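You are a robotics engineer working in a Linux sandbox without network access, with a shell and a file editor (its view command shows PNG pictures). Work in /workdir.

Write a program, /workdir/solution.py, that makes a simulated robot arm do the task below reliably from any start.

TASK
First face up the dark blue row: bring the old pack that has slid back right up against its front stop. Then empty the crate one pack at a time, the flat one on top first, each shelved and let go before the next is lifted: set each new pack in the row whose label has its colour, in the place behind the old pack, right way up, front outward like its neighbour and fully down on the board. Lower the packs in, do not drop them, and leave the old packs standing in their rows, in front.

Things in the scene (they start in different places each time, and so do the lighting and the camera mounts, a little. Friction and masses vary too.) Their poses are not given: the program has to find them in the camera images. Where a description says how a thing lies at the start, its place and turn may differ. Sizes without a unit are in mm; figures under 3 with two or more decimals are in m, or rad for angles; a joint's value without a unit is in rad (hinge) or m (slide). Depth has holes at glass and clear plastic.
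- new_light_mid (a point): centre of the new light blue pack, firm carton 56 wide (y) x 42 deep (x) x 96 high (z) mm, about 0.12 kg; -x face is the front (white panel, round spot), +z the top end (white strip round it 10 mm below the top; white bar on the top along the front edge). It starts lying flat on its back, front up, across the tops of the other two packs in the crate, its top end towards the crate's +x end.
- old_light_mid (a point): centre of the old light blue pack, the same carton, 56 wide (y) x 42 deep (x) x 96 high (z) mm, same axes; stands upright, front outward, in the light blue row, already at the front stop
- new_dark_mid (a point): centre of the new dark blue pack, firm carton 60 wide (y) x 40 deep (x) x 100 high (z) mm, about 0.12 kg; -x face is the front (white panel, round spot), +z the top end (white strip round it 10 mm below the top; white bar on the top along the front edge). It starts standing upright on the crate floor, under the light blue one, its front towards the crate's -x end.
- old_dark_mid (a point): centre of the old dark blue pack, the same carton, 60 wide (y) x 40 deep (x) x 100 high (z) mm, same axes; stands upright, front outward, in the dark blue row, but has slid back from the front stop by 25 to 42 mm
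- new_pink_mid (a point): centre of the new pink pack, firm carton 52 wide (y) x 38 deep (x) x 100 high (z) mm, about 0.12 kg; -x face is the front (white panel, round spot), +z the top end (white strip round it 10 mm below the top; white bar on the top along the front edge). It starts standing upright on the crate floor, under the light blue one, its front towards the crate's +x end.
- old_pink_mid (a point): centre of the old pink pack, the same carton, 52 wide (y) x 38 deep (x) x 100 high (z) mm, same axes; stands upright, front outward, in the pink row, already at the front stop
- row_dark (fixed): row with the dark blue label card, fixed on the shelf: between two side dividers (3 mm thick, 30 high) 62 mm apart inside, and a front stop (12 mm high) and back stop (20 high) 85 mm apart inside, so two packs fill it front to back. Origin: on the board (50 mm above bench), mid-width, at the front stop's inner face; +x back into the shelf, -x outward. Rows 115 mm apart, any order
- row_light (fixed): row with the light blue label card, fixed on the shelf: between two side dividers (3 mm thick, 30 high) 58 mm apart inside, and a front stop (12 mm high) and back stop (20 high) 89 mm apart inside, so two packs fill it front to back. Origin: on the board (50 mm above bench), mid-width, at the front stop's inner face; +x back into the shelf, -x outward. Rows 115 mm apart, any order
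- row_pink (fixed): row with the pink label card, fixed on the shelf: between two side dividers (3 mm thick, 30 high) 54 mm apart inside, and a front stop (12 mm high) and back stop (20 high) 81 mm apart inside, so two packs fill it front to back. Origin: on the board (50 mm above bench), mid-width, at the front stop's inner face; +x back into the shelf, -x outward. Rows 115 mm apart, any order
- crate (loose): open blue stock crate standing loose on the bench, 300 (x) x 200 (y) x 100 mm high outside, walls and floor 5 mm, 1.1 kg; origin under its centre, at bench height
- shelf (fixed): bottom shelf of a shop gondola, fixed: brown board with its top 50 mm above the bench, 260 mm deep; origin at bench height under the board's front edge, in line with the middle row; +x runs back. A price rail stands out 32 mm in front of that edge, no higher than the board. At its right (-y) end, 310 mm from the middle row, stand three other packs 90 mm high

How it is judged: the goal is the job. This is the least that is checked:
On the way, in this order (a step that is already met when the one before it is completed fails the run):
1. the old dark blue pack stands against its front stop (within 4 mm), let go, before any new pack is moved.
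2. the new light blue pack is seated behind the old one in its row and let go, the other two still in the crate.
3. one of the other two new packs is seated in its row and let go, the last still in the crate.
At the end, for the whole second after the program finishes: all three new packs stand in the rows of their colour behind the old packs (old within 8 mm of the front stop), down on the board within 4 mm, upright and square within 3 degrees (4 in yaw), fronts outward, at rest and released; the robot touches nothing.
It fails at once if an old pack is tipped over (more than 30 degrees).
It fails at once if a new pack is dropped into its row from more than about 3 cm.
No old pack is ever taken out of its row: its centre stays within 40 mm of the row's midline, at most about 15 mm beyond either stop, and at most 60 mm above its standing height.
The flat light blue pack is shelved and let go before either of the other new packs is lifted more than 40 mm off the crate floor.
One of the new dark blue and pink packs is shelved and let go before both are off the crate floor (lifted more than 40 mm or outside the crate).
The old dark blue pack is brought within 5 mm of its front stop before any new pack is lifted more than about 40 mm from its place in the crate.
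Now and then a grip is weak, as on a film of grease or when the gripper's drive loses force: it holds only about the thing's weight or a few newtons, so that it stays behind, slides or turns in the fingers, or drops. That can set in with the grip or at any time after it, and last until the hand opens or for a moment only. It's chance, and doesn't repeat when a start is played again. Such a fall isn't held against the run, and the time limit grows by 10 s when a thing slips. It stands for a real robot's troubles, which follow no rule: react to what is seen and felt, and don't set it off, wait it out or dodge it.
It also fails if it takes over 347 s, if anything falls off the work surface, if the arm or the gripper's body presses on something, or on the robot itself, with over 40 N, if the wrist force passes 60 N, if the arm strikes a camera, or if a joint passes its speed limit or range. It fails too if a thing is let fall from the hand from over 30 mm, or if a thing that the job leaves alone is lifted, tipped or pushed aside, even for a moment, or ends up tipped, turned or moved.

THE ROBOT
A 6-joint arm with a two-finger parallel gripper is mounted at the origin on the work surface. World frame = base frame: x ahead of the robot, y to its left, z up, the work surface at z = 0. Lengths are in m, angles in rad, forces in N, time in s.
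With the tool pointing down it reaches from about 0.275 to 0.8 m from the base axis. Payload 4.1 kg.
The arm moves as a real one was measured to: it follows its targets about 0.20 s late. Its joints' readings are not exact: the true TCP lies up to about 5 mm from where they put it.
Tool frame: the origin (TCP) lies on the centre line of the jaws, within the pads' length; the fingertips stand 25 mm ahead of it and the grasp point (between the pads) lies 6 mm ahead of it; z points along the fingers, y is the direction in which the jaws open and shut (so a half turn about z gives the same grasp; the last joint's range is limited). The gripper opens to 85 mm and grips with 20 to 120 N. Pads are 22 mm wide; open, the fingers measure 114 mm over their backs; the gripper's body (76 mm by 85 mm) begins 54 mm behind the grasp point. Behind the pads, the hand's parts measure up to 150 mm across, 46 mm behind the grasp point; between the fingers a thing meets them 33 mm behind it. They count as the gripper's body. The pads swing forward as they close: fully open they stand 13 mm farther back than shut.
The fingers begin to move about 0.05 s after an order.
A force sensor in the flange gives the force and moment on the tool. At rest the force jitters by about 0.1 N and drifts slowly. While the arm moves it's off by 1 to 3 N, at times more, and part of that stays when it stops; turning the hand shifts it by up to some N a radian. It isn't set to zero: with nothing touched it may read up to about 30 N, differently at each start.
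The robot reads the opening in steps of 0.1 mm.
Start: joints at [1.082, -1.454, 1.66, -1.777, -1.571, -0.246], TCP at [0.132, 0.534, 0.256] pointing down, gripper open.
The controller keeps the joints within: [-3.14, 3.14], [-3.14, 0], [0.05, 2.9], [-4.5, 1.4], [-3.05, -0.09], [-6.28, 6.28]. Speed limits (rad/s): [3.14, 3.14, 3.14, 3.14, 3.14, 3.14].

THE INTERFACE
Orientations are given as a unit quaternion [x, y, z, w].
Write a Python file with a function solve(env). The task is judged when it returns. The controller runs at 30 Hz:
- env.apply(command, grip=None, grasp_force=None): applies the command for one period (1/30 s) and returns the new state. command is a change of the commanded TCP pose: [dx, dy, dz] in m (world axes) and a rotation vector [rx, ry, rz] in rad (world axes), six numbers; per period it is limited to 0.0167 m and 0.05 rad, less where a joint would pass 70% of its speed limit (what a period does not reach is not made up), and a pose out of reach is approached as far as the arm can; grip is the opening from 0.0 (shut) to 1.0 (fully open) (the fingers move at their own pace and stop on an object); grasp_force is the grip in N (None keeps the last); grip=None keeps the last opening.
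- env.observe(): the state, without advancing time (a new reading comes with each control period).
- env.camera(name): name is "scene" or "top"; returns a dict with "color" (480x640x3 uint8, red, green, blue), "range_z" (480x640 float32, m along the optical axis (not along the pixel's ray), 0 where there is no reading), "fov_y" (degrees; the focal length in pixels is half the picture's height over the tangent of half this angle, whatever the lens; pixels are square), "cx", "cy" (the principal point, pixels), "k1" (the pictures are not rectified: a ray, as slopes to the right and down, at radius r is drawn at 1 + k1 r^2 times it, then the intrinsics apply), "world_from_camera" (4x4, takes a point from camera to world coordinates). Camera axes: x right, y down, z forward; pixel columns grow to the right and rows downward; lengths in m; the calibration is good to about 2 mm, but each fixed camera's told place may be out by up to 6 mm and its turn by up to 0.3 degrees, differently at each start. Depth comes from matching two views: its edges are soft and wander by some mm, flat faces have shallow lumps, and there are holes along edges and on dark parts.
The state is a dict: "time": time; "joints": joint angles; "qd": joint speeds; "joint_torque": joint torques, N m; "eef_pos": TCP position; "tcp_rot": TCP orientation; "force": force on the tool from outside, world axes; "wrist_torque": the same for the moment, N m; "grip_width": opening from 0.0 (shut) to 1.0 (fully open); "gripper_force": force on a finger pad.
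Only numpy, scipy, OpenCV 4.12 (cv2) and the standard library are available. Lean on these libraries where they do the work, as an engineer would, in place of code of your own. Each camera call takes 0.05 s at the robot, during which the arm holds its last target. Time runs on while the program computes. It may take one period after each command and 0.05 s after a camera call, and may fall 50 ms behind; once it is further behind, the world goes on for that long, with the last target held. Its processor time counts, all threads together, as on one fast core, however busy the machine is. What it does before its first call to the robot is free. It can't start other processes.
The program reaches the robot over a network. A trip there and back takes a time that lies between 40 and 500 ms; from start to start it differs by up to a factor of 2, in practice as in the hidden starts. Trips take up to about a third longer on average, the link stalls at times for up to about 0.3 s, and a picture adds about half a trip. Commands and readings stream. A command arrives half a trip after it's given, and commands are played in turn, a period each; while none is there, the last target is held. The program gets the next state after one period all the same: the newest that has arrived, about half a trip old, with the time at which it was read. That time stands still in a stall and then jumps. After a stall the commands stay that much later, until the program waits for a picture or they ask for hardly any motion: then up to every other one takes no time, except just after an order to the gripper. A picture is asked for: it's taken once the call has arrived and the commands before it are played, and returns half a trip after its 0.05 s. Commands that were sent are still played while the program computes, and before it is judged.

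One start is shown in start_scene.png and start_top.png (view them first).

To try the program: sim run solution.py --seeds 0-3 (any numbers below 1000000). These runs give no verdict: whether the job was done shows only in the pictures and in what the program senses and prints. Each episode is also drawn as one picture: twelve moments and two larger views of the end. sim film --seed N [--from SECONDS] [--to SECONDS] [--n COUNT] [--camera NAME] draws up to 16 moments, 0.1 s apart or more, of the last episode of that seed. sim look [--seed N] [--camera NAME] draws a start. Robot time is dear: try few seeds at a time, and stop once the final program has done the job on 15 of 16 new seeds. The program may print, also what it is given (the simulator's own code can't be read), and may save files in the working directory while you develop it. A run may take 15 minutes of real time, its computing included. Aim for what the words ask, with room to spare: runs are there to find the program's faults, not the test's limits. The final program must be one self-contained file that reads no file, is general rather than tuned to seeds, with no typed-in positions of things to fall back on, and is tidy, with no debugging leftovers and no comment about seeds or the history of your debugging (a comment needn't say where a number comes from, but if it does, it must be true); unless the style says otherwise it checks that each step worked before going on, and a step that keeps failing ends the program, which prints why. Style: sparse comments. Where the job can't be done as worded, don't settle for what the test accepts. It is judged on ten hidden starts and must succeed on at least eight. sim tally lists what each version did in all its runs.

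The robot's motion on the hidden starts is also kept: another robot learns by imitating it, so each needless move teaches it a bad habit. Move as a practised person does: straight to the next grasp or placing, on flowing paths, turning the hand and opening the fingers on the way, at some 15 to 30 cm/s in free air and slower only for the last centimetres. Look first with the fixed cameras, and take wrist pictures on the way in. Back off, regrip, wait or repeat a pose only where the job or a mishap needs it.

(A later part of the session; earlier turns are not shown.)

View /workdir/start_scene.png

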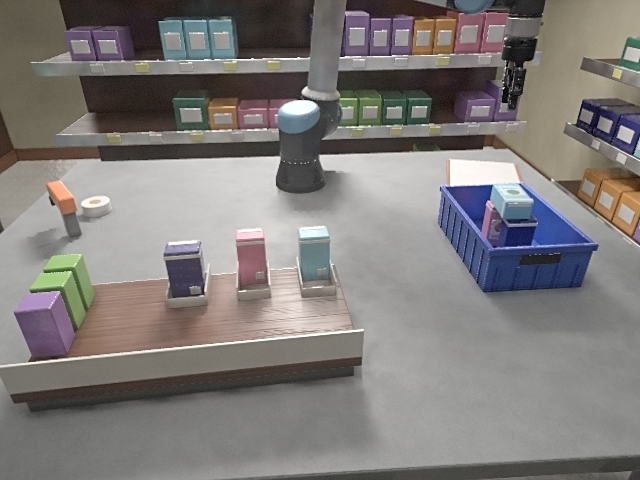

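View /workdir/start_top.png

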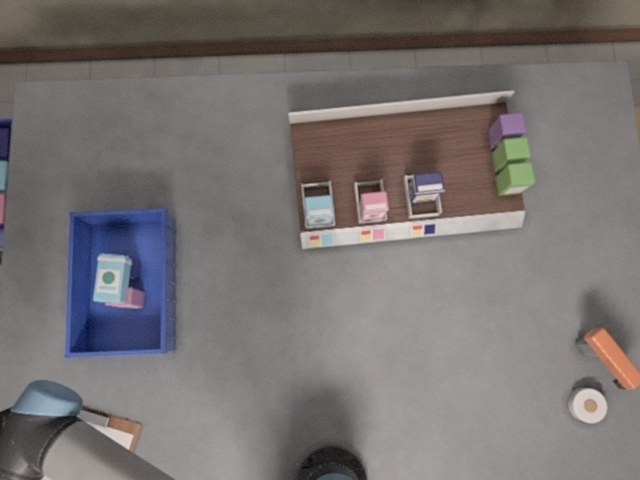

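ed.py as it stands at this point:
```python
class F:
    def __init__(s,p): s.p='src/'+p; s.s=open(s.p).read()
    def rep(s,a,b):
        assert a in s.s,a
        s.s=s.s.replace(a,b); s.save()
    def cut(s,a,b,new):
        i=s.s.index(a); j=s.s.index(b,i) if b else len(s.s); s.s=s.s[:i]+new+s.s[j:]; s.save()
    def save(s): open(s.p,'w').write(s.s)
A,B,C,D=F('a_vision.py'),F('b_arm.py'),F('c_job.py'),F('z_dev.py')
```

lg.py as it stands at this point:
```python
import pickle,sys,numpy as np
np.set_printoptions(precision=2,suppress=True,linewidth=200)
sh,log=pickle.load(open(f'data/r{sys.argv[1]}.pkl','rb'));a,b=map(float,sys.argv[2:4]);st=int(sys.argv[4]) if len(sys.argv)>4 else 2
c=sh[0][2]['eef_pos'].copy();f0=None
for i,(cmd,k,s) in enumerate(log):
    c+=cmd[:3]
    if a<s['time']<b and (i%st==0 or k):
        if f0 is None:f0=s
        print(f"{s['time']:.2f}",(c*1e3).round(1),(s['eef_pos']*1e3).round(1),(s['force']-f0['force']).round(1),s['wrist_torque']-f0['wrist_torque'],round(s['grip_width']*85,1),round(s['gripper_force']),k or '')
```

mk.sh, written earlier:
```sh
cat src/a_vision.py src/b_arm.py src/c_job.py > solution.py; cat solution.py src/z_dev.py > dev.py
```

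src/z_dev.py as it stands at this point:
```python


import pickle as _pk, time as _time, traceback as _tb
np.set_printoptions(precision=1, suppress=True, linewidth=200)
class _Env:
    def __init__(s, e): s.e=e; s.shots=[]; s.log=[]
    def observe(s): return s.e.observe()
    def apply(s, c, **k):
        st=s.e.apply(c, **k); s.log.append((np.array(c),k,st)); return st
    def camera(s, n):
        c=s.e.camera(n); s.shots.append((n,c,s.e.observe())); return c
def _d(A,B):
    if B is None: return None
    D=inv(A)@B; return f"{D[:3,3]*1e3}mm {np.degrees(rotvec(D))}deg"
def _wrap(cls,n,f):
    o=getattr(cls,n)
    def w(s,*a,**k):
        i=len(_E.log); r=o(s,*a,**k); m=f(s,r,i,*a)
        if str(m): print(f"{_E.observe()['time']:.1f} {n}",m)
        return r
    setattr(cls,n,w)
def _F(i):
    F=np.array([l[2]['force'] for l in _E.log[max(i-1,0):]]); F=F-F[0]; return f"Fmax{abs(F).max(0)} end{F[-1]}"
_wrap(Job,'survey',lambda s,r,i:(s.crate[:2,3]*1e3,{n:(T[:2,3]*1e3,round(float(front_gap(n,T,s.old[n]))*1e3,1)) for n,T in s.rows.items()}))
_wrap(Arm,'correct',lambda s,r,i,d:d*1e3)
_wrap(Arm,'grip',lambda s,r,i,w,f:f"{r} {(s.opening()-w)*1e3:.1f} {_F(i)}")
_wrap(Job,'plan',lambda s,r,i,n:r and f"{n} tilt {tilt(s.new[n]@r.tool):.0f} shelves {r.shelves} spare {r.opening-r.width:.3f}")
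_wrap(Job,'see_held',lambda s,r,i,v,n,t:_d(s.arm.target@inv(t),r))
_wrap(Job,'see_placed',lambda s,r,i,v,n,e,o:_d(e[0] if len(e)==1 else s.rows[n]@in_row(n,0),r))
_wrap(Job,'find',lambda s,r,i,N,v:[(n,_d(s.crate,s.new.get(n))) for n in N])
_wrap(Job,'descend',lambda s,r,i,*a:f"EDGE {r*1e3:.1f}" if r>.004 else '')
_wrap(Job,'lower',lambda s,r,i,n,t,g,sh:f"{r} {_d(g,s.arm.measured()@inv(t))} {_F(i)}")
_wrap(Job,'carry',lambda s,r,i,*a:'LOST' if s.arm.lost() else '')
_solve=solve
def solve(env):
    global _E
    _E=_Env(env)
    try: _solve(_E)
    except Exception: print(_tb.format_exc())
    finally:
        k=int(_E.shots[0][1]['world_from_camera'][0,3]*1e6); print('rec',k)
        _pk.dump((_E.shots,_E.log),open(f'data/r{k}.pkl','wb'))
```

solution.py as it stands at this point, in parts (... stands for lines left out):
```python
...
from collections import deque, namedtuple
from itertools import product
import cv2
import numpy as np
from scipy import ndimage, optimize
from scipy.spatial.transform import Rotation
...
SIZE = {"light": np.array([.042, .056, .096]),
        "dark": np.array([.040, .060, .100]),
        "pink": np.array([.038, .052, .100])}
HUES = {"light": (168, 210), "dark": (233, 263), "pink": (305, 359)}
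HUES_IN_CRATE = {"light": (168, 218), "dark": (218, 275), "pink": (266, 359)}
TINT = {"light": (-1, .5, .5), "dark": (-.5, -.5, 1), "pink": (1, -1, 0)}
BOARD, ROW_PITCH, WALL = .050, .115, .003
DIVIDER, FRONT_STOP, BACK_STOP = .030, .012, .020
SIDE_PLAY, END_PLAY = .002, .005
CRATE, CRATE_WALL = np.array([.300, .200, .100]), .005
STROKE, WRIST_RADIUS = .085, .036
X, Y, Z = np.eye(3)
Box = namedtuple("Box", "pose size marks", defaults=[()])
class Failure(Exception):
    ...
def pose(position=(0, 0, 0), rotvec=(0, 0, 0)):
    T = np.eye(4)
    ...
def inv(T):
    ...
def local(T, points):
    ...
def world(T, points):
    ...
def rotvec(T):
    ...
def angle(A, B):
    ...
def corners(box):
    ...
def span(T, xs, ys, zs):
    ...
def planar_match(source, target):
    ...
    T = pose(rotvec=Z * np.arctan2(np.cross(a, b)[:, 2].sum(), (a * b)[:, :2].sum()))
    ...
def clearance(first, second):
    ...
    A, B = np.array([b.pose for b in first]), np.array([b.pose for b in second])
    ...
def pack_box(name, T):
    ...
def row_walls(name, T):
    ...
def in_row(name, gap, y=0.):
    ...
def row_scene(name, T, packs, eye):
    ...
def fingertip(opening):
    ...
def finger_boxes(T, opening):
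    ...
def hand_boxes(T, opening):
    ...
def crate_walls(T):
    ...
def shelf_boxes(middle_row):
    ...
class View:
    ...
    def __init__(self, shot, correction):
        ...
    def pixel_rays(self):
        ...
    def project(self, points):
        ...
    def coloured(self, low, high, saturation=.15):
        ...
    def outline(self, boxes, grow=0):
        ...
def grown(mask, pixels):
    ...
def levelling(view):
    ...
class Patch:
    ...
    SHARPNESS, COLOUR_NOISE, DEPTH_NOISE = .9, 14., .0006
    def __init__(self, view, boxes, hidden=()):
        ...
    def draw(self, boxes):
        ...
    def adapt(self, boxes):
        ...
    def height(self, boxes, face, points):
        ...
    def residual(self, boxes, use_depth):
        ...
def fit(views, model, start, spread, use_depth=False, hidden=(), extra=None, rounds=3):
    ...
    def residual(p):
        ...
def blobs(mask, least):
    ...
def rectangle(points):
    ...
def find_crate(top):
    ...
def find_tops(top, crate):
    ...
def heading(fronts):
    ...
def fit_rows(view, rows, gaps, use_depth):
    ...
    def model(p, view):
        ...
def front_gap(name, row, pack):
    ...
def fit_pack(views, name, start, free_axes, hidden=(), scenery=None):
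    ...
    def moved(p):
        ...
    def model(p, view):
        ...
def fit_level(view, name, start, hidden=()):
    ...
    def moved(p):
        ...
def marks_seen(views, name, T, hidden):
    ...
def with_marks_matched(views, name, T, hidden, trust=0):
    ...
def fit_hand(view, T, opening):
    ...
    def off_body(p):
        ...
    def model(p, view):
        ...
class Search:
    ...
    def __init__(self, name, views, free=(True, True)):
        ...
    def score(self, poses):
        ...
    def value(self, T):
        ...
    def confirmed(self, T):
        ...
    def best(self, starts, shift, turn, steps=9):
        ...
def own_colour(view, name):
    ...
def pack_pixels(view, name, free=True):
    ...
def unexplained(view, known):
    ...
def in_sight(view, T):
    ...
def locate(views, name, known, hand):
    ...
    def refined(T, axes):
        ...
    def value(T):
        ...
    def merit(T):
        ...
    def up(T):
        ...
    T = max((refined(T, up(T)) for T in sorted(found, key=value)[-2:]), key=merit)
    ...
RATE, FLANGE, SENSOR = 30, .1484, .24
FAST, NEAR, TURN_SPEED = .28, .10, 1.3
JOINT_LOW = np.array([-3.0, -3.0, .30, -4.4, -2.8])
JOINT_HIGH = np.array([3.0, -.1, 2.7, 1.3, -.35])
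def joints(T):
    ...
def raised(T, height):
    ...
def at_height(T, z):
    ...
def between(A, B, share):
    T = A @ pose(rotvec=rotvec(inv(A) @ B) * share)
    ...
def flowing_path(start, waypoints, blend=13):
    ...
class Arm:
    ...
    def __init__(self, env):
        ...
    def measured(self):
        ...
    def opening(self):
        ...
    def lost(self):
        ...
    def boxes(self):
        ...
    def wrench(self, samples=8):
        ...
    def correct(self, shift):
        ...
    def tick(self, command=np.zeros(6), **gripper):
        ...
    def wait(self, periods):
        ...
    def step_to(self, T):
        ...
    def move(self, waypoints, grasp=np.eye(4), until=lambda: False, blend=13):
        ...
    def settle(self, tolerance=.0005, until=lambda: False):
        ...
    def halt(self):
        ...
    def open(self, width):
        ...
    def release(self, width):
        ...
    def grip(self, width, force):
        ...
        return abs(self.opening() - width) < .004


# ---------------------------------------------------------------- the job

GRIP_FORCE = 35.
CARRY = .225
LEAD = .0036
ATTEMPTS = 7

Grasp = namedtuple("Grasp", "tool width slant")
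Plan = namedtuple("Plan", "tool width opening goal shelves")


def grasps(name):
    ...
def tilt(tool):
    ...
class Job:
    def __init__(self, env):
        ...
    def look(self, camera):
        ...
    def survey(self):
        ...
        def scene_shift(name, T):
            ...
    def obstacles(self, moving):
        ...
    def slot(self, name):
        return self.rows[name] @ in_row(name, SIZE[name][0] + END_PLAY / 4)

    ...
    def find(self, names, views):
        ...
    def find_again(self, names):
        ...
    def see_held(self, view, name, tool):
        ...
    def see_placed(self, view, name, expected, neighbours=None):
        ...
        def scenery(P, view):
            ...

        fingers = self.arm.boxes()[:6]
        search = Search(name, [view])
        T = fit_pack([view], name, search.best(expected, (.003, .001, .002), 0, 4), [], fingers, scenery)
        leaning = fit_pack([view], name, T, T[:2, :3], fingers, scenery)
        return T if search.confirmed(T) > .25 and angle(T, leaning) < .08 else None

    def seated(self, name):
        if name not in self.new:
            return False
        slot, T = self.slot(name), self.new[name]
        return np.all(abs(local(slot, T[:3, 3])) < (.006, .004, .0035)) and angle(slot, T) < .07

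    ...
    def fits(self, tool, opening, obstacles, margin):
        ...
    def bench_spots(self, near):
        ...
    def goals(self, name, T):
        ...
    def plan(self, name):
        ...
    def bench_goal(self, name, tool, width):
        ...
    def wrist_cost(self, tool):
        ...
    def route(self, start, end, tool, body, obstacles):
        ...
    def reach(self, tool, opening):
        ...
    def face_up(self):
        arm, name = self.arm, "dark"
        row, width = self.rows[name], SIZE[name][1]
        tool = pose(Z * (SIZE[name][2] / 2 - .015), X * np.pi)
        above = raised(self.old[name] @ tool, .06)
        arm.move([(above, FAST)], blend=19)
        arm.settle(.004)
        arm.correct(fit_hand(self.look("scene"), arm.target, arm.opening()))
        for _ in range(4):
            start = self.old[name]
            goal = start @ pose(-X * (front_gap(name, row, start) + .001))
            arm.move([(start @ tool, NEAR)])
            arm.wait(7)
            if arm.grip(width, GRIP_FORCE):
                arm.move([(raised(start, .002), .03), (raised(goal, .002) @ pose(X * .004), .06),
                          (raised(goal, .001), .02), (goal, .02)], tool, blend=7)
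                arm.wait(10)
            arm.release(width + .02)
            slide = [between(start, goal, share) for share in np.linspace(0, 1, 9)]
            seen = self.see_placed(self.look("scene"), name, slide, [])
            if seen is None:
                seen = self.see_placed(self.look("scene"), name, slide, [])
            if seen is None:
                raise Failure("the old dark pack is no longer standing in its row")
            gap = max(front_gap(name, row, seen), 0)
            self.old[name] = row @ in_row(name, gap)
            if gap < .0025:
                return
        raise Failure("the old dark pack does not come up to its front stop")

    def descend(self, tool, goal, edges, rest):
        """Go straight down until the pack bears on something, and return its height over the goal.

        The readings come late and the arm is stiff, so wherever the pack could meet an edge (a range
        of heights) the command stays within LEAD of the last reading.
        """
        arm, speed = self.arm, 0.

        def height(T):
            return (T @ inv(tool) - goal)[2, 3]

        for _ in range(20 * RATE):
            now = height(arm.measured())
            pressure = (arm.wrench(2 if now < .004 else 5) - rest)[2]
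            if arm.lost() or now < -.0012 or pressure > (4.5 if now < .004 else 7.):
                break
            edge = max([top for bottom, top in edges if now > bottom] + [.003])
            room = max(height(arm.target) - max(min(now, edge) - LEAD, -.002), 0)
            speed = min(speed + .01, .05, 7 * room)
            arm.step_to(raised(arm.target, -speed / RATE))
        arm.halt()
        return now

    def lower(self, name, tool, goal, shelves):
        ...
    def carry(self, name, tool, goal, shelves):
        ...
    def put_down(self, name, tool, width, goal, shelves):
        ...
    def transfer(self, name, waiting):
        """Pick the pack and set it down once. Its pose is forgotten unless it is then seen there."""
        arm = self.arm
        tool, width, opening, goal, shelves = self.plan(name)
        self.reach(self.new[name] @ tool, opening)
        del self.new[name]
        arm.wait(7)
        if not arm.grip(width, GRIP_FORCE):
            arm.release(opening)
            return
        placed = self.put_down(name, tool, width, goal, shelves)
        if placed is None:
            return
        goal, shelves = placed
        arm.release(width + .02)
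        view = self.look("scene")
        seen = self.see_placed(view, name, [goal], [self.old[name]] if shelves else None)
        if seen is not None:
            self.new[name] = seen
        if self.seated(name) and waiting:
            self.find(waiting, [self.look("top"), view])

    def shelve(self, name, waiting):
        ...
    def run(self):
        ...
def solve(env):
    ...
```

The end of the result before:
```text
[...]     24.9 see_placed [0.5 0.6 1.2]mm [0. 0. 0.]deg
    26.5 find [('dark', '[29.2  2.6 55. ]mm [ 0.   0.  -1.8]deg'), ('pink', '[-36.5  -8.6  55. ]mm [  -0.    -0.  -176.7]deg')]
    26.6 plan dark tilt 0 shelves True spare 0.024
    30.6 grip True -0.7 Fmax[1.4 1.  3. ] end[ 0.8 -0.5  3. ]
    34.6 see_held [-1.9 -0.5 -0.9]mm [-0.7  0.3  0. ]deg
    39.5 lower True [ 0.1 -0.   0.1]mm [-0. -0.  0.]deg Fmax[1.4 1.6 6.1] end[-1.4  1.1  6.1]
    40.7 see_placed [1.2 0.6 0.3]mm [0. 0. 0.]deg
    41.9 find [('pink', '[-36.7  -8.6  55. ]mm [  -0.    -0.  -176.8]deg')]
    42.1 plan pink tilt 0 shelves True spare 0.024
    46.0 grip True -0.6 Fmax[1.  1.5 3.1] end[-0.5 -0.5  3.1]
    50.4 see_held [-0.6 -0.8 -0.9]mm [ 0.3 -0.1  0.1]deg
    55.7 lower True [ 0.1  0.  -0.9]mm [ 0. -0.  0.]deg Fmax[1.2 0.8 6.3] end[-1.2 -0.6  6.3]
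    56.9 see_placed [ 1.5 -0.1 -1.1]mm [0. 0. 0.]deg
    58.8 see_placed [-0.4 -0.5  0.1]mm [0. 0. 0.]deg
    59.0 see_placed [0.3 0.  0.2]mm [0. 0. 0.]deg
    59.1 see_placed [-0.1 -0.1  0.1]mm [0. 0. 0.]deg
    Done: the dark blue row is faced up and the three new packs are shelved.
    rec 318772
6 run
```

```bash
cd /workdir; mkdir -p k4; mv data/r* k4/; python3 - <<'E'
from ed import *
C.rep("LEAD = .0036\n","")
C.rep("the command stays within LEAD of the last reading.","the command leads the last reading by only a few millimetres: fewer near the base,\n        where the arm is stiffest.")
C.rep("        arm, speed = self.arm, 0.\n","        arm, speed = self.arm, 0.\n        lead = np.clip(.01 * goal[:2, 3] @ goal[:2, 3], .0022, .0045)\n")
C.rep("- LEAD,","- lead,")
C.rep("        return self.rows[name] @ in_row(name, SIZE[name][0] + END_PLAY / 4)",'''        """The new pack's place: close behind the old one, which gives way, while the back stop does not."""
        gap = np.clip(front_gap(name, self.rows[name], self.old[name]), -.003, .0025)
        return self.rows[name] @ in_row(name, .7 * gap + SIZE[name][0] + .0003)''')
C.rep("gap = max(front_gap(name, row, seen), 0)","gap = front_gap(name, row, seen)")
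C.rep("        if self.seated(name) and waiting:","        if self.seated(name) and not all(self.unmoved(view, other) for other in waiting):")
C.rep("    def seated(",'''    def unmoved(self, view, name):
        seen = self.see_placed(view, name, [self.new[name]]) if name in self.new else None
        return seen is not None and np.linalg.norm((seen - self.new[name])[:3, 3]) < .005

    def seated(''')
D.rep("lambda s,r,i,v,n,e,o:","lambda s,r,i,v,n,e,*o:")
E
cat >> mk.sh <<'E'
cat dev.py src/y_drop.py > drop.py
E
cat > src/y_drop.py <<'E'

_carry=Job.carry
def _c(s,name,*a):
    if not hasattr(s,'rng'): s.rng=np.random.default_rng(int(_E.shots[0][1]['world_from_camera'][0,3]*1e6)); s.victims=set(s.rng.choice(list(SIZE),2,replace=False))
    if name in s.victims:
        s.victims.remove(name); n=[int(s.rng.uniform(6,60))]; st=s.arm.step_to; print('  DROP',name,n)
        def step(T):
            n[0]-=1
            if n[0]==0: s.arm.open(SIZE[name][1]+.004)
            if n[0]==-8: s.arm.tick(grip=0.)
            st(T)
        s.arm.step_to=step; _carry(s,name,*a); del s.arm.step_to
        if -8<n[0]<=0: s.arm.tick(grip=0.); s.arm.wait(30)
    else: _carry(s,name,*a)
Job.carry=_c
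E
sh mk.sh; cat > lat.py <<'E'
import pickle,sys,numpy as np
for f in sys.argv[1:]:
    sh,log=pickle.load(open(f,'rb'));o=[]
    for i,(c,k,s) in enumerate(log):
        if k.get('grip',0)>.5 and s['gripper_force']>15 and s['time']>18:
            z=s['eef_pos'][2];L=[l[2] for l in log[max(i-300,0):i]]
            m=lambda a,b:np.median([l['wrist_torque'][0] for l in L[-200:] if a<l['eef_pos'][2]-z<b and np.linalg.norm(l['eef_pos'][:2]-s['eef_pos'][:2])<.01] or [np.nan])
            o.append(round(float((m(.008,.024)-m(.033,.04))/.31),1))
    print(f,o)
E
python3 lat.py k4/*; sim run drop.py --seeds 11-16 | grep -v -e drawn -e "grip True" -e correct -e "lower True" | cut -c1-260
```

```text
k4/r278762.pkl [0.8, -0.0, nan]
k4/r291919.pkl [-0.0, -0.6, nan]
k4/r292332.pkl [0.0, 0.0, 0.0]
k4/r313919.pkl [-0.0, -0.0, -0.5]
k4/r318772.pkl [0.0, 0.0, -0.0]
k4/r319086.pkl [-0.0, 0.3, 0.0]
seed 11: ran (121.06 s, 5.19 s of it while the program computed)
  peaks (forces smoothed over 0.04 s; joint_speed as a share of its limit): {'wrist_N': 58.71, 'joint_speed': 0.6}
  printed:
    2.0 survey (array([331.2, 369.8]), {'light': (array([521.3, -93.4]), 0.4), 'dark': (array([ 504.3, -323.1]), 38.8), 'pink': (array([ 512.9, -207.9]), 0.7)})
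    13.0 see_placed [ 0.3 -0.8 -0.1]mm [0. 0. 0.]deg
    13.1 plan light tilt 55 shelves True spare 0.024
      DROP light [55]
    20.9 carry LOST
    25.4 find [('light', '[ 134.  -415.6   28. ]mm [87.3 25.7 25.7]deg'), ('dark', '[-33.2 -11.4  55. ]mm [ 0.   0.  -2.9]deg'), ('pink', '[32.4 -9.  55. ]mm [  0.    0.  177.1]deg')]
    25.4 plan light tilt 25 shelves False spare 0.024
    32.6 see_held [-0.   2.   1.3]mm [0.4 0.4 0. ]deg
    35.8 see_placed [-0.2  0.1  1.5]mm [0. 0. 0.]deg
    35.8 plan light tilt 45 shelves False spare 0.024
    43.7 see_held [-0.8  1.4  2.7]mm [-3.7  1.2  0.7]deg
    46.7 see_placed [1.9 0.3 0.4]mm [0. 0. 0.]deg
    46.8 plan light tilt 0 shelves True spare 0.024
    53.3 see_held [-0.6  1.8  1.1]mm [-1.   0.5  0.1]deg
    60.0 see_placed [ 1.5 -0.5  1. ]mm [0. 0. 0.]deg
    60.0 see_placed [-2.   0.4  1.4]mm [ 0.  0. -0.]deg
    60.0 see_placed [0.1 0.4 1.6]mm [0. 0. 0.]deg
    60.1 plan dark tilt 0 shelves True spare 0.024
      DROP dark [21]
    66.3 carry LOST
    70.2 find [('dark', '[-25.9 -47.2  55. ]mm [ 0.   0.  -8.4]deg'), ('pink', '[32.3 -9.1 55. ]mm [  0.    0.  177.8]deg')]
    70.3 plan dark tilt 0 shelves False spare 0.024
    77.8 see_held [-1.7 -0.8  2.9]mm [ 0.2  2.6 -0.5]deg
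    80.7 see_placed [6.3 0.1 1.4]mm [0. 0. 0.]deg
    80.9 plan dark tilt 0 shelves True spare 0.024
    88.7 see_held [ 0.1  0.4 -1. ]mm [-2.9  0.4  0.1]deg
    91.0 descend EDGE 29.6
    92.7 descend EDGE 29.5
    94.4 descend EDGE 29.5
    100.0 see_placed [ 1.6 -0.9  0.6]mm [0. 0. 0.]deg
    100.0 see_placed [ 1.5 -0.6  0.8]mm [ 0.  0. -0.]deg
    100.2 plan pink tilt 0 shelves True spare 0.024
    110.2 see_held [-1.7  1.4  1.5]mm [-2.1 -0.   0.3]deg
    116.7 see_placed [1.6 0.1 0.6]mm [0. 0. 0.]deg
    119.0 see_placed [0.2 0.1 0.2]mm [0. 0. 0.]deg
    119.2 see_placed [0.6 0.6 0.4]mm [0. 0. 0.]deg
    119.3 see_placed [ 0.2 -0.2 -0.2]mm [0. 0. 0.]deg
    Done: the dark blue row is faced up and the three new packs are shelved.
    rec 288927
seed 12: ran (109.62 s, 5.43 s of it while the program computed)
  peaks (forces smoothed over 0.04 s; joint_speed as a share of its limit): {'wrist_N': 38.55, 'joint_speed': 0.52}
  printed:
    1.5 survey (array([422.1, 367.2]), {'light': (array([ 631.4, -116.6]), 1.9), 'dark': (array([644.1, 113.2]), 40.3), 'pink': (array([638. ,  -1.8]), 1.3)})
    10.3 see_placed [ 8.7 -0.8 -0.2]mm [0. 0. 0.]deg
    13.8 see_placed [-0.2 -0.9 -0.1]mm [0. 0. 0.]deg
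    13.9 plan light tilt 55 shelves True spare 0.024
    21.0 see_held [-1.6  0.2  1.1]mm [-2.2  0.5 -0. ]deg
    26.2 see_placed [ 1.5  0.8 -0.1]mm [0. 0. 0.]deg
    27.7 find [('dark', '[ 34.6 -11.5  55. ]mm [ 0.   0.  -4.3]deg'), ('pink', '[-35.  -11.7  55. ]mm [  -0.    -0.  -179.7]deg')]
    27.8 plan dark tilt 0 shelves True spare 0.024
      DROP dark [58]
    40.0 find [('dark', '[ 467.8 -140.6   20. ]mm [-21.7  88.1  21.7]deg'), ('pink', '[-35.2 -11.6  55. ]mm [  -0.   -0. -180.]deg')]
    40.1 plan dark tilt 15 shelves False spare 0.024
    49.2 see_held [-2.9 -1.3 -1.5]mm [-0.4  0.5 -0.6]deg
    51.7 see_placed [-0.1 -1.5 -0.1]mm [-0.  0. -0.]deg
    51.9 plan dark tilt 40 shelves False spare 0.024
    58.9 see_held [1.5 2.2 1.8]mm [-0.2  0.3 -0. ]deg
    61.4 see_placed [-0.9  0.1  0.4]mm [0. 0. 0.]deg
    61.5 plan dark tilt 0 shelves True spare 0.024
    67.8 see_held [-1.9 -0.7 -1.5]mm [-0.7  0.3  0.6]deg
    73.1 see_placed [ 1.1  0.2 -0.3]mm [0. 0. 0.]deg
    73.1 see_placed [-1.8  0.2  0.4]mm [ 0.  0. -0.]deg
    73.2 plan pink tilt 0 shelves True spare 0.024
      DROP pink [49]
    79.4 carry LOST
    82.6 find [('pink', '[  65.7 -281.    19. ]mm [ 81.7  60.3 -81.7]deg')]
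    82.7 plan pink tilt 30 shelves False spare 0.012
    89.2 see_held [0.4 2.1 1.1]mm [-1.6  0.5  0. ]deg
    91.6 see_placed [-0.1  0.9  1.3]mm [0. 0. 0.]deg
    91.8 plan pink tilt 0 shelves True spare 0.024
    100.0 see_held [-2.  -0.3 -2.6]mm [ 0.2 -0.1  0.3]deg
    102.0 descend EDGE 29.3
    106.0 see_placed [0.9 1.4 0.2]mm [0. 0. 0.]deg
    107.8 see_placed [-0.1 -0.3  0.9]mm [0. 0. 0.]deg
    107.9 see_placed [-0.1  0.1  0.4]mm [0. 0. 0.]deg
    108.0 see_placed [ 0.2  0.3 -0.1]mm [0. 0. 0.]deg
    Done: the dark blue row is faced up and the three new packs are shelved.
    rec 301554
seed 13: ran (94.08 s, 4.57 s of it while the program computed)
  peaks (forces smoothed over 0.04 s; joint_speed as a share of its limit): {'wrist_N': 45.89, 'joint_speed': 0.53}
  printed:
    1.7 survey (array([449.1, 286.4]), {'light': (array([597.4, -31.4]), 2.2), 'dark': (array([602.1,  82.7]), 39.0), 'pink': (array([ 592.6, -146.5]), 1.1)})
    10.9 see_placed [ 0.8 -1.1  0.2]mm [ 0.  0. -0.]deg
    10.9 plan light tilt 55 shelves True spare 0.024
    17.4 see_held [ 4.2 -0.  -0.6]mm [ 0.5 -5.5 -1.2]deg
    23.1 see_placed [ 1.2  0.3 -0.3]mm [ 0.  0. -0.]deg
    24.6 find [('dark', '[30.8 15.8 55. ]mm [ 0.   0.  -2.9]deg'), ('pink', '[-32.   -4.8  55. ]mm [  0.    0.  178.6]deg')]
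    24.6 plan dark tilt 0 shelves True spare 0.024
      DROP dark [27]
    30.0 carry LOST
    34.1 find [('dark', '[ 78.7 -45.4  55. ]mm [  0.   0. -13.]deg'), ('pink', '[-32.1  -4.9  55. ]mm [  0.    0.  178.8]deg')]
    34.2 plan dark tilt 0 shelves False spare 0.024
    41.8 see_held [ 4.5 -0.4  1.1]mm [ 2.8  5.8 -0.7]deg
    43.2 descend EDGE 4.2
    44.3 see_placed [2.5 1.2 0.2]mm [0. 0. 0.]deg
    44.5 plan dark tilt 0 shelves True spare 0.024
    52.4 see_held [-0.7 -0.3 -1.8]mm [-0.8  0.2  0.1]deg
    58.2 see_placed [ 2.  -0.5 -0. ]mm [ 0.  0. -0.]deg
    58.2 see_placed [-1.3  1.3 -1.1]mm [ 0.  0. -0.]deg
    58.4 plan pink tilt 0 shelves True spare 0.024
      DROP pink [50]
    64.3 carry LOST
    67.9 find [('pink', '[  28.7 -301.1   19. ]mm [ 101.3   41.2 -101.3]deg')]
    68.0 plan pink tilt 45 shelves False spare 0.024
    75.7 see_held [ 0.1 -0.1 -3.9]mm [-1.   3.5 -3.8]deg
    78.2 see_placed [ 1.1 -1.4 -0.1]mm [0. 0. 0.]deg
    78.3 plan pink tilt 0 shelves True spare 0.024
    84.5 see_held [-1.1  0.4 -1.3]mm [-1.1 -0.   2.4]deg
    90.2 see_placed [1.  1.7 0.3]mm [ 0.  0. -0.]deg
    92.2 see_placed [0.2 0.1 0. ]mm [ 0.  0. -0.]deg
    92.3 see_placed [-0.3  0.  -0.1]mm [ 0.  0. -0.]deg
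    92.4 see_placed [-0.  -1.2 -0.1]mm [ 0.  0. -0.]deg
    Done: the dark blue row is faced up and the three new packs are shelved.
    rec 316253
seed 14: ran (87.26 s, 4.58 s of it while the program computed)
  peaks (forces smoothed over 0.04 s; joint_speed as a share of its limit): {'wrist_N': 25.71, 'joint_speed': 0.56}
  printed:
    1.6 survey (array([373.4, 384.7]), {'light': (array([ 577.9, -338.8]), 1.7), 'dark': (array([ 571.2, -224.3]), 41.4), 'pink': (array([ 564.3, -110.1]), 1.8)})
    11.3 see_placed [ 0.7 -0.3 -0.1]mm [ 0.  0. -0.]deg
    11.4 plan light tilt 55 shelves True spare 0.024
      DROP light [35]
    17.9 carry LOST
    22.4 find [('light', '[ 111.6 -262.9   21. ]mm [-38.   84.1  38. ]deg'), ('dark', '[33.6  4.5 55. ]mm [ 0.  0. -3.]deg'), ('pink', '[-29.9  -5.2  55. ]mm [  0.    0.  177.7]deg')]
    22.4 plan light tilt 65 shelves True spare 0.024
    30.3 see_held [-1.6 -0.1  2.2]mm [-1.1  0.1  0.1]deg
    36.2 see_placed [-0.2  0.2  0.5]mm [ 0.  0. -0.]deg
    36.2 see_placed [0.6 1.9 0.1]mm [ 0.  0. -0.]deg
    36.2 see_placed [-4.8 -0.3  1.2]mm [ 0.  0. -0.]deg
    36.3 plan dark tilt 0 shelves True spare 0.024
    45.8 see_held [ 0.3  0.8 -1.1]mm [-1.   0.2  0.1]deg
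    51.2 see_placed [1.1 0.3 0.1]mm [ 0.  0. -0.]deg
    51.2 see_placed [-2.3 -0.2  0.8]mm [ 0.  0. -0.]deg
    51.4 plan pink tilt 0 shelves True spare 0.024
      DROP pink [46]
    58.2 carry LOST
    61.3 find [('pink', '[ 138.4 -315.9   26. ]mm [ -31.   109.4 -109.4]deg')]
    61.4 plan pink tilt 45 shelves False spare 0.024
    68.7 see_held [-0.2  0.4 -1.1]mm [ 0.5  0.8 -0.5]deg
    71.3 see_placed [ 1.2 -0.3  0.6]mm [0. 0. 0.]deg
    71.4 plan pink tilt 0 shelves True spare 0.024
    77.8 see_held [-0.8 -0.9 -0.8]mm [ 1.7  0.4 -0.4]deg
    83.5 see_placed [ 1.8  0.1 -1. ]mm [ 0.  0. -0.]deg
    85.4 see_placed [-0.   0.   0.1]mm [ 0.  0. -0.]deg
    85.6 see_placed [-0.5 -0.2 -0.1]mm [ 0.  0. -0.]deg
    85.7 see_placed [ 0.  -0.4  0.4]mm [ 0.  0. -0.]deg
    Done: the dark blue row is faced up and the three new packs are shelved.
    rec 313121
seed 15: ran (90.22 s, 4.53 s of it while the program computed)
  peaks (forces smoothed over 0.04 s; joint_speed as a share of its limit): {'wrist_N': 40.07, 'joint_speed': 0.45}
  printed:
    1.9 survey (array([333.5, 360.3]), {'light': (array([666. , 160.3]), 2.1), 'dark': (array([658.6,  45. ]), 34.1), 'pink': (array([649.2, -70. ]), 1.7)})
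    11.6 see_placed [ 0.6 -0.6 -0.4]mm [0. 0. 0.]deg
    11.7 plan light tilt 55 shelves True spare 0.024
    19.6 see_held [-1.7 -0.8 -2. ]mm [ 1.5  0.  -0. ]deg
    25.6 see_placed [ 0.6 -1.2  0.8]mm [0. 0. 0.]deg
    27.0 find [('dark', '[-30.3 -10.   55. ]mm [ 0.   0.  -2.7]deg'), ('pink', '[31.  -5.2 55. ]mm [  0.    0.  179.4]deg')]
    27.1 plan dark tilt 0 shelves True spare 0.024
      DROP dark [6]
    32.4 carry LOST
    36.2 find [('dark', '[-30.2  -8.3  55. ]mm [ 0.   0.  -3.4]deg'), ('pink', '[31.  -5.4 55. ]mm [  0.    0.  179.4]deg')]
    36.2 plan dark tilt 0 shelves True spare 0.024
    44.3 see_held [-1.8 -0.6 -5.1]mm [-0.5  0.   0.1]deg
    50.5 see_placed [ 1.6  0.1 -1. ]mm [0. 0. 0.]deg
    50.5 see_placed [-0.7 -0.5 -0.7]mm [ 0.  0. -0.]deg
    50.6 plan pink tilt 0 shelves True spare 0.024
      DROP pink [34]
    56.8 carry LOST
    60.6 find [('pink', '[ 27.2 -15.3  24. ]mm [-123.8    7.3  123.8]deg')]
    60.7 plan pink tilt 45 shelves False spare 0.024
    68.6 see_held [-0.4 -0.1 -1.2]mm [ 1.2 -0.2  0. ]deg
    72.5 see_placed [-0.1 -1.6 -1.4]mm [0. 0. 0.]deg
    72.6 plan pink tilt 0 shelves True spare 0.024
    80.0 see_held [-1.8 -1.3 -0.8]mm [ 0.2 -0.2 -0.2]deg
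    86.1 see_placed [ 1.   2.1 -0.3]mm [0. 0. 0.]deg
    88.3 see_placed [ 0.2  0.8 -0.3]mm [0. 0. 0.]deg
    88.4 see_placed [ 0.2 -0.1  0.9]mm [0. 0. 0.]deg
    88.5 see_placed [0.3 0.  0.7]mm [0. 0. 0.]deg
    Done: the dark blue row is faced up and the three new packs are shelved.
    rec 289384
seed 16: ran (23.94 s, 2.29 s of it while the program computed)
  peaks (forces smoothed over 0.04 s; joint_speed as a share of its limit): {'wrist_N': 3.95, 'joint_speed': 0.37}
  printed:
    1.8 survey (array([531. , 326.4]), {'light': (array([ 632.9, -217. ]), 0.8), 'dark': (array([639.1,  12.7]), 27.3), 'pink': (array([ 635.8, -102.2]), 1.1)})
    11.2 see_placed [-0.2 -0.6 -0. ]mm [0. 0. 0.]deg
    11.3 plan light tilt 55 shelves True spare 0.024
      DROP light [43]
    17.1 carry LOST
    22.2 find [('light', '[  13.  -153.2   21. ]mm [119.3 -15.7 119.3]deg'), ('dark', '[33.4  8.2 55. ]mm [0.  0.  3.4]deg'), ('pink', '[-32.2 -10.8  55. ]mm [  0.    0.  179.2]deg')]
    Stopped: there is no room to grasp the new light pack
    rec 292876
6 run
```

```bash
cd /workdir; mkdir -p k5; mv data/r* k5/; cat > pk.py <<'E'
import pickle,sys,numpy as np
for f in sys.argv[1:]:
    sh,log=pickle.load(open(f,'rb'));F=np.array([l[2]['force'] for l in log]);t=np.array([l[2]['time'] for l in log]);n=np.linalg.norm(F-np.median(F,0),axis=1);o=[]
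    while n.max()>24:
        i=n.argmax();o.append((round(float(t[i]),1),round(float(n[i]))));n[abs(t-t[i])<1]=0
    print(f,sorted(o))
E
python3 pk.py k5/*; python3 lg.py 288927 90.3 92.8 3
```

```bash
cd /workdir; cp $(ls -t pics/film_*_11.png | head -1) o.png
```

View /workdir/o.png

```text
k5/r288927.pkl [(34.7, 27), (64.3, 24), (79.7, 52), (91.5, 31), (93.3, 31), (94.9, 28), (99.0, 36), (105.2, 29), (115.6, 27)]
k5/r289384.pkl [(31.1, 27), (71.6, 29)]
k5/r292876.pkl []
k5/r301554.pkl [(51.1, 38), (55.0, 25), (60.6, 30), (76.9, 29), (90.9, 39), (96.3, 25)]
k5/r313121.pkl [(41.1, 26), (70.5, 26)]
k5/r316253.pkl [(43.6, 45), (61.6, 28)]
Traceback (most recent call last):
  File "/workdir/lg.py", line 3, in <module>
    sh,log=pickle.load(open(f'data/r{sys.argv[1]}.pkl','rb'));a,b=map(float,sys.argv[2:4]);st=int(sys.argv[4]) if len(sys.argv)>4 else 2
                       ~~~~^^^^^^^^^^^^^^^^^^^^^^^^^^^^^^^^^
FileNotFoundError: [Errno 2] No such file or directory: 'data/r288927.pkl'
```

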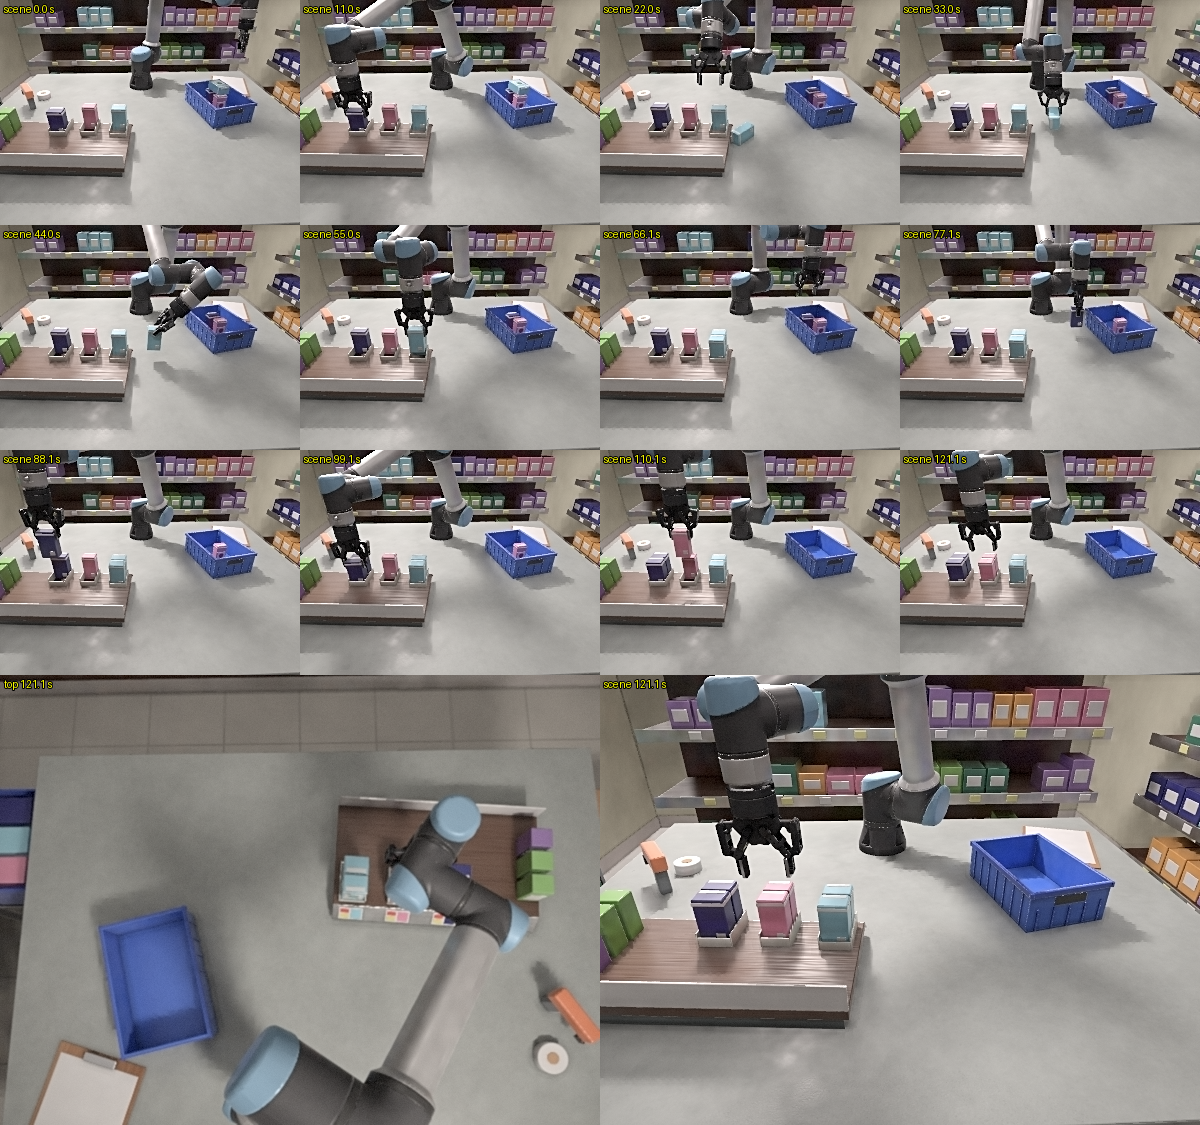

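```bash
cd /workdir; sed -i "s#data/r{sys.argv\[1\]}#{sys.argv[1]}#" lg.py; python3 lg.py k5/r288927 78.9 80.3 2; python3 lg.py k5/r288927 98.3 99.6 2;python3 lg.py k5/r288927 90.6 96.6 5; python3 lg.py k5/r301554 50.4 51.6 2
```

```text
78.94 [319.  172.5  80.8] [319.1 172.2 103.5] [0. 0. 0.] [0. 0. 0.] 39.5 35 
79.00 [319.  172.5  80.7] [319.1 172.3  98.1] [ 0.6  0.  -1.2] [-0.    0.01  0.01] 39.5 35 
79.00 [319.  172.5  80.7] [319.1 172.3  98.1] [ 0.6  0.  -1.2] [-0.    0.01  0.01] 39.5 35 
79.06 [319.  172.5  80.7] [319.1 172.4  93.3] [ 0.1  0.2 -1.1] [0.   0.03 0.01] 39.5 35 
79.12 [319.  172.5  80.7] [319.  172.4  89.3] [-0.2 -0.1 -0.6] [0.01 0.04 0.01] 39.5 35 
79.19 [319.  172.5  80.7] [318.9 172.5  86.6] [ 0.4 -0.3 -0.5] [-0.01  0.02  0.01] 39.5 35 
79.34 [319.  172.5  80.7] [318.9 172.5  83.4] [-0.2 -0.   0.9] [-0.05  0.12  0.01] 39.5 35 
79.41 [319.2 172.5  83.1] [319.5 172.6  83.1] [-3.3 -1.1 23.8] [-0.02  1.39  0.02] 39.5 38 
79.43 [319.2 172.5  83.1] [319.7 172.7  83. ] [-4.3 -1.3 28.5] [-0.02  1.68  0.  ] 39.5 39 {'grip': np.float64(0.7058823529411764)}
79.47 [319.2 172.5  83.1] [320.  172.7  83. ] [-5.9 -1.3 33.9] [-0.07  2.08  0.01] 39.5 39 
79.53 [319.2 172.5  83.1] [320.3 172.8  82.9] [-7.6 -1.4 41.8] [-0.13  2.69 -0.02] 39.5 40 
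79.60 [319.2 172.5  83.1] [320.5 172.8  82.9] [-8.7 -1.3 47.1] [-0.19  3.08 -0.04] 39.5 41 
79.62 [319.2 172.5  83.1] [320.5 172.8  82.9] [-9.1 -1.6 48.1] [-0.19  3.15 -0.02] 39.5 41 
79.68 [319.2 172.5  83.1] [320.7 172.9  82.9] [-9.3 -1.7 50.8] [-0.23  3.36 -0.03] 39.5 41 
98.32 [ 563.4 -325.2  132.7] [ 563.4 -325.2  144.6] [0. 0. 0.] [0. 0. 0.] 59.3 39 
98.42 [ 563.4 -325.2  132.7] [ 563.4 -325.2  140.6] [-0.4  0.5  0. ] [-0.01  0.01  0.01] 59.3 39 
98.48 [ 563.4 -325.2  132.7] [ 563.4 -325.1  138.2] [-0.3 -0.3  0.4] [-0.02  0.01 -0.01] 59.3 39 
98.55 [ 563.4 -325.2  132.7] [ 563.4 -325.1  136.4] [-0.5  3.2 14.5] [ 1.02  0.34 -0.01] 59.3 41 
98.58 [ 563.4 -325.1  136.4] [ 563.6 -325.3  136.3] [-2.6  2.6 15.7] [ 0.73  0.74 -0.01] 59.3 41 {'grip': np.float64(0.9411764705882353)}
98.65 [ 563.4 -325.1  136.4] [ 563.9 -325.5  136.1] [-3.3  3.8 22.1] [0.95 0.98 0.  ] 59.3 42 
98.72 [ 563.4 -325.1  136.4] [ 564.  -325.6  136. ] [-4.8  5.8 27.9] [ 1.49  1.54 -0.03] 59.3 43 
98.89 [ 563.4 -325.1  136.4] [ 564.2 -325.6  135.9] [-6.   8.  32.7] [ 1.82  1.8  -0.05] 59.3 43 
98.96 [ 563.4 -325.1  136.4] [ 564.2 -325.6  135.9] [-6.8  8.5 34.5] [ 1.99  2.08 -0.07] 59.3 43 
90.61 [ 563.5 -324.4  161.9] [ 563.5 -324.4  165.1] [0. 0. 0.] [0. 0. 0.] 59.3 39 
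90.75 [ 563.5 -324.4  160.5] [ 563.5 -324.4  163.7] [-1.   1.1  5.6] [0.49 0.3  0.04] 59.3 40 
90.99 [ 563.6 -324.4  164.2] [ 563.6 -324.4  163.6] [-2.9  2.2 10.5] [1.08 0.86 0.12] 59.3 40 
91.16 [ 563.5 -324.4  165.6] [ 563.6 -324.4  163.5] [-2.5  2.1 11. ] [1.02 0.71 0.11] 59.3 40 
91.33 [ 563.6 -323.1  165.6] [ 563.7 -324.5  163.3] [-4.1  3.1 17.9] [1.72 1.24 0.19] 59.3 41 
91.44 [ 563.6 -323.1  165.6] [ 563.8 -324.5  163.1] [-6.   3.9 24.6] [2.37 1.79 0.28] 59.3 42 
91.61 [ 563.6 -323.1  165.6] [ 563.8 -324.5  163.1] [-0.2 -2.2  0.9] [-0.71  0.09 -0.02] 59.3 40 
91.83 [ 563.6 -323.1  163.6] [ 563.5 -324.4  164.6] [-0.   0.1 -0.6] [ 0.    0.   -0.01] 59.3 39 
91.98 [ 563.6 -323.1  161.5] [ 563.5 -323.8  165.3] [ 0.1 -0.3 -0.5] [ 0.01 -0.   -0.02] 59.3 39 
92.11 [ 563.6 -323.1  161.2] [ 563.5 -323.3  165.4] [-0.2 -0.3 -0.6] [ 0.    0.   -0.01] 59.3 39 
92.33 [ 563.6 -323.1  161.2] [ 563.5 -323.1  165.4] [-0.4  0.  -0.5] [ 0.   -0.01 -0.02] 59.3 39 
92.47 [ 563.6 -323.1  161.1] [ 563.6 -323.1  165.1] [ 0.  -0.  -0.4] [ 0.02 -0.01 -0.01] 59.3 39 
92.63 [ 563.6 -323.1  160.3] [ 563.7 -323.1  163.6] [-2.7  1.4 12.1] [1.08 0.73 0.1 ] 59.3 41 
92.83 [ 563.6 -323.1  165.5] [ 563.9 -323.2  163.4] [-4.4  2.6 22.8] [1.86 1.15 0.14] 59.3 42 
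93.01 [ 563.6 -323.6  165.5] [ 564.  -323.3  163.4] [-5.4  3.6 25.9] [2.27 1.54 0.19] 59.3 42 
93.16 [ 563.5 -324.   165.5] [ 564.1 -323.3  163.3] [-6.   4.1 27.4] [2.44 1.66 0.23] 59.3 42 
93.33 [ 563.5 -324.   165.5] [ 564.  -323.3  163.4] [-5.8  4.  23.9] [2.26 1.64 0.21] 59.3 42 
93.50 [ 563.5 -324.   165.5] [ 563.6 -323.1  164.2] [-0.4  0.1 -0.5] [ 0.01  0.   -0.01] 59.3 39 
93.67 [ 563.5 -324.   162.4] [ 563.5 -323.5  165.1] [-0.5  0.3 -0.4] [-0.01 -0.01 -0.  ] 59.3 39 
93.83 [ 563.5 -324.   161.4] [ 563.5 -323.8  165.3] [-0.2  0.6 -0.2] [-0.   -0.01 -0.  ] 59.3 39 
93.99 [ 563.5 -324.   161.2] [ 563.5 -323.9  165.4] [-0.3  0.4 -0. ] [-0.   -0.01 -0.  ] 59.3 39 
94.15 [ 563.5 -324.   161.1] [ 563.5 -324.   165.2] [-0.4  0.4 -0.2] [-0.   -0.01 -0.  ] 59.3 39 
94.33 [ 563.5 -324.   160.4] [ 563.6 -324.   163.6] [-2.8  2.1 11.4] [1.1  0.78 0.12] 59.3 41 
94.47 [ 563.5 -324.   165.5] [ 563.8 -324.   163.4] [-6.1  4.1 21.3] [2.18 1.68 0.26] 59.3 42 
94.54 [ 563.5 -324.6  165.5] [ 563.8 -324.   163.3] [-6.7  4.3 23.7] [2.41 1.9  0.3 ] 59.3 42 
94.78 [ 563.4 -325.2  165.5] [ 564.1 -324.3  163.2] [-4.   2.6 23.2] [1.79 0.91 0.12] 59.3 42 
94.97 [ 563.4 -325.2  165.5] [ 564.1 -324.3  163.2] [-4.   2.6 23.9] [1.87 1.08 0.16] 59.3 42 
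95.15 [ 563.4 -325.2  165.5] [ 563.6 -324.   164. ] [-0.4  0.3  0.1] [ 0.01 -0.   -0.  ] 59.3 39 
95.33 [ 563.4 -325.2  162.3] [ 563.5 -324.3  165.1] [-0.2  0.7 -0. ] [ 0.01 -0.01  0.  ] 59.3 39 
95.50 [ 563.4 -325.2  161.3] [ 563.4 -325.   165.3] [-0.2  0.2 -0.1] [-0.   -0.   -0.01] 59.3 39 
95.56 [ 563.4 -325.2  161.1] [ 563.4 -325.   165.4] [-0.3  0.1 -0.2] [ 0.   -0.01 -0.01] 59.3 39 
95.81 [ 563.4 -325.2  161.1] [ 563.4 -325.1  165.4] [-0.2  0.1 -0. ] [ 0.   -0.01 -0.01] 59.3 39 
95.98 [ 563.4 -325.2  160.6] [ 563.4 -325.2  163.7] [-0.1  0.2 -0.5] [ 0.   -0.   -0.01] 59.3 39 
96.12 [ 563.4 -325.2  159. ] [ 563.4 -325.1  162.1] [-0.2  0.2 -0.4] [ 0.01 -0.   -0.01] 59.3 39 
96.28 [ 563.4 -325.2  156.8] [ 563.4 -325.2  161.3] [0.1 0.1 0.2] [ 0.01 -0.01 -0.02] 59.3 39 
96.49 [ 563.4 -325.2  151.7] [ 563.4 -325.1  161. ] [-0.1  0.1 -0. ] [-0.   -0.   -0.01] 59.3 39 
50.46 [344.8  69.4  28.6] [345.   69.2  37.6] [0. 0. 0.] [0. 0. 0.] 59.2 40 
50.46 [344.8  69.4  28.6] [345.   69.2  37.6] [0. 0. 0.] [0. 0. 0.] 59.2 40 
50.60 [344.8  69.4  28.6] [344.8  69.3  32.6] [-0.5 -0.5  1. ] [ 0.03 -0.    0.01] 59.2 40 
50.67 [344.8  69.4  28.5] [344.8  69.4  31.3] [-0.6 -0.6  0.7] [ 0.03 -0.01  0.01] 59.2 40 
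50.69 [344.8  69.4  28.5] [344.8  69.4  30.8] [-1.  -0.4  0.5] [ 0.04 -0.01  0.  ] 59.2 40 
50.76 [344.8  69.4  28.5] [344.9  69.4  30.1] [-3.6 -0.5 15.3] [0.99 0.36 0.21] 59.2 42 
50.86 [344.9  69.4  30.1] [345.6  69.3  30. ] [-6.2 -0.3 28.4] [1.98 0.66 0.41] 59.2 43 {'grip': np.float64(0.9411764705882353)}
50.92 [344.9  69.4  30.1] [345.9  69.3  29.9] [-7.3  0.4 33.5] [2.36 0.79 0.49] 59.2 44 
50.93 [344.9  69.4  30.1] [346.   69.3  29.9] [-7.   0.4 34. ] [2.39 0.81 0.5 ] 59.2 44 
50.98 [344.9  69.4  30.1] [346.1  69.3  29.8] [-7.7  0.4 36.1] [2.56 0.86 0.52] 59.2 44 
51.05 [344.9  69.4  30.1] [346.2  69.3  29.8] [-8.   0.2 38.1] [2.7  0.92 0.57] 59.2 44
```

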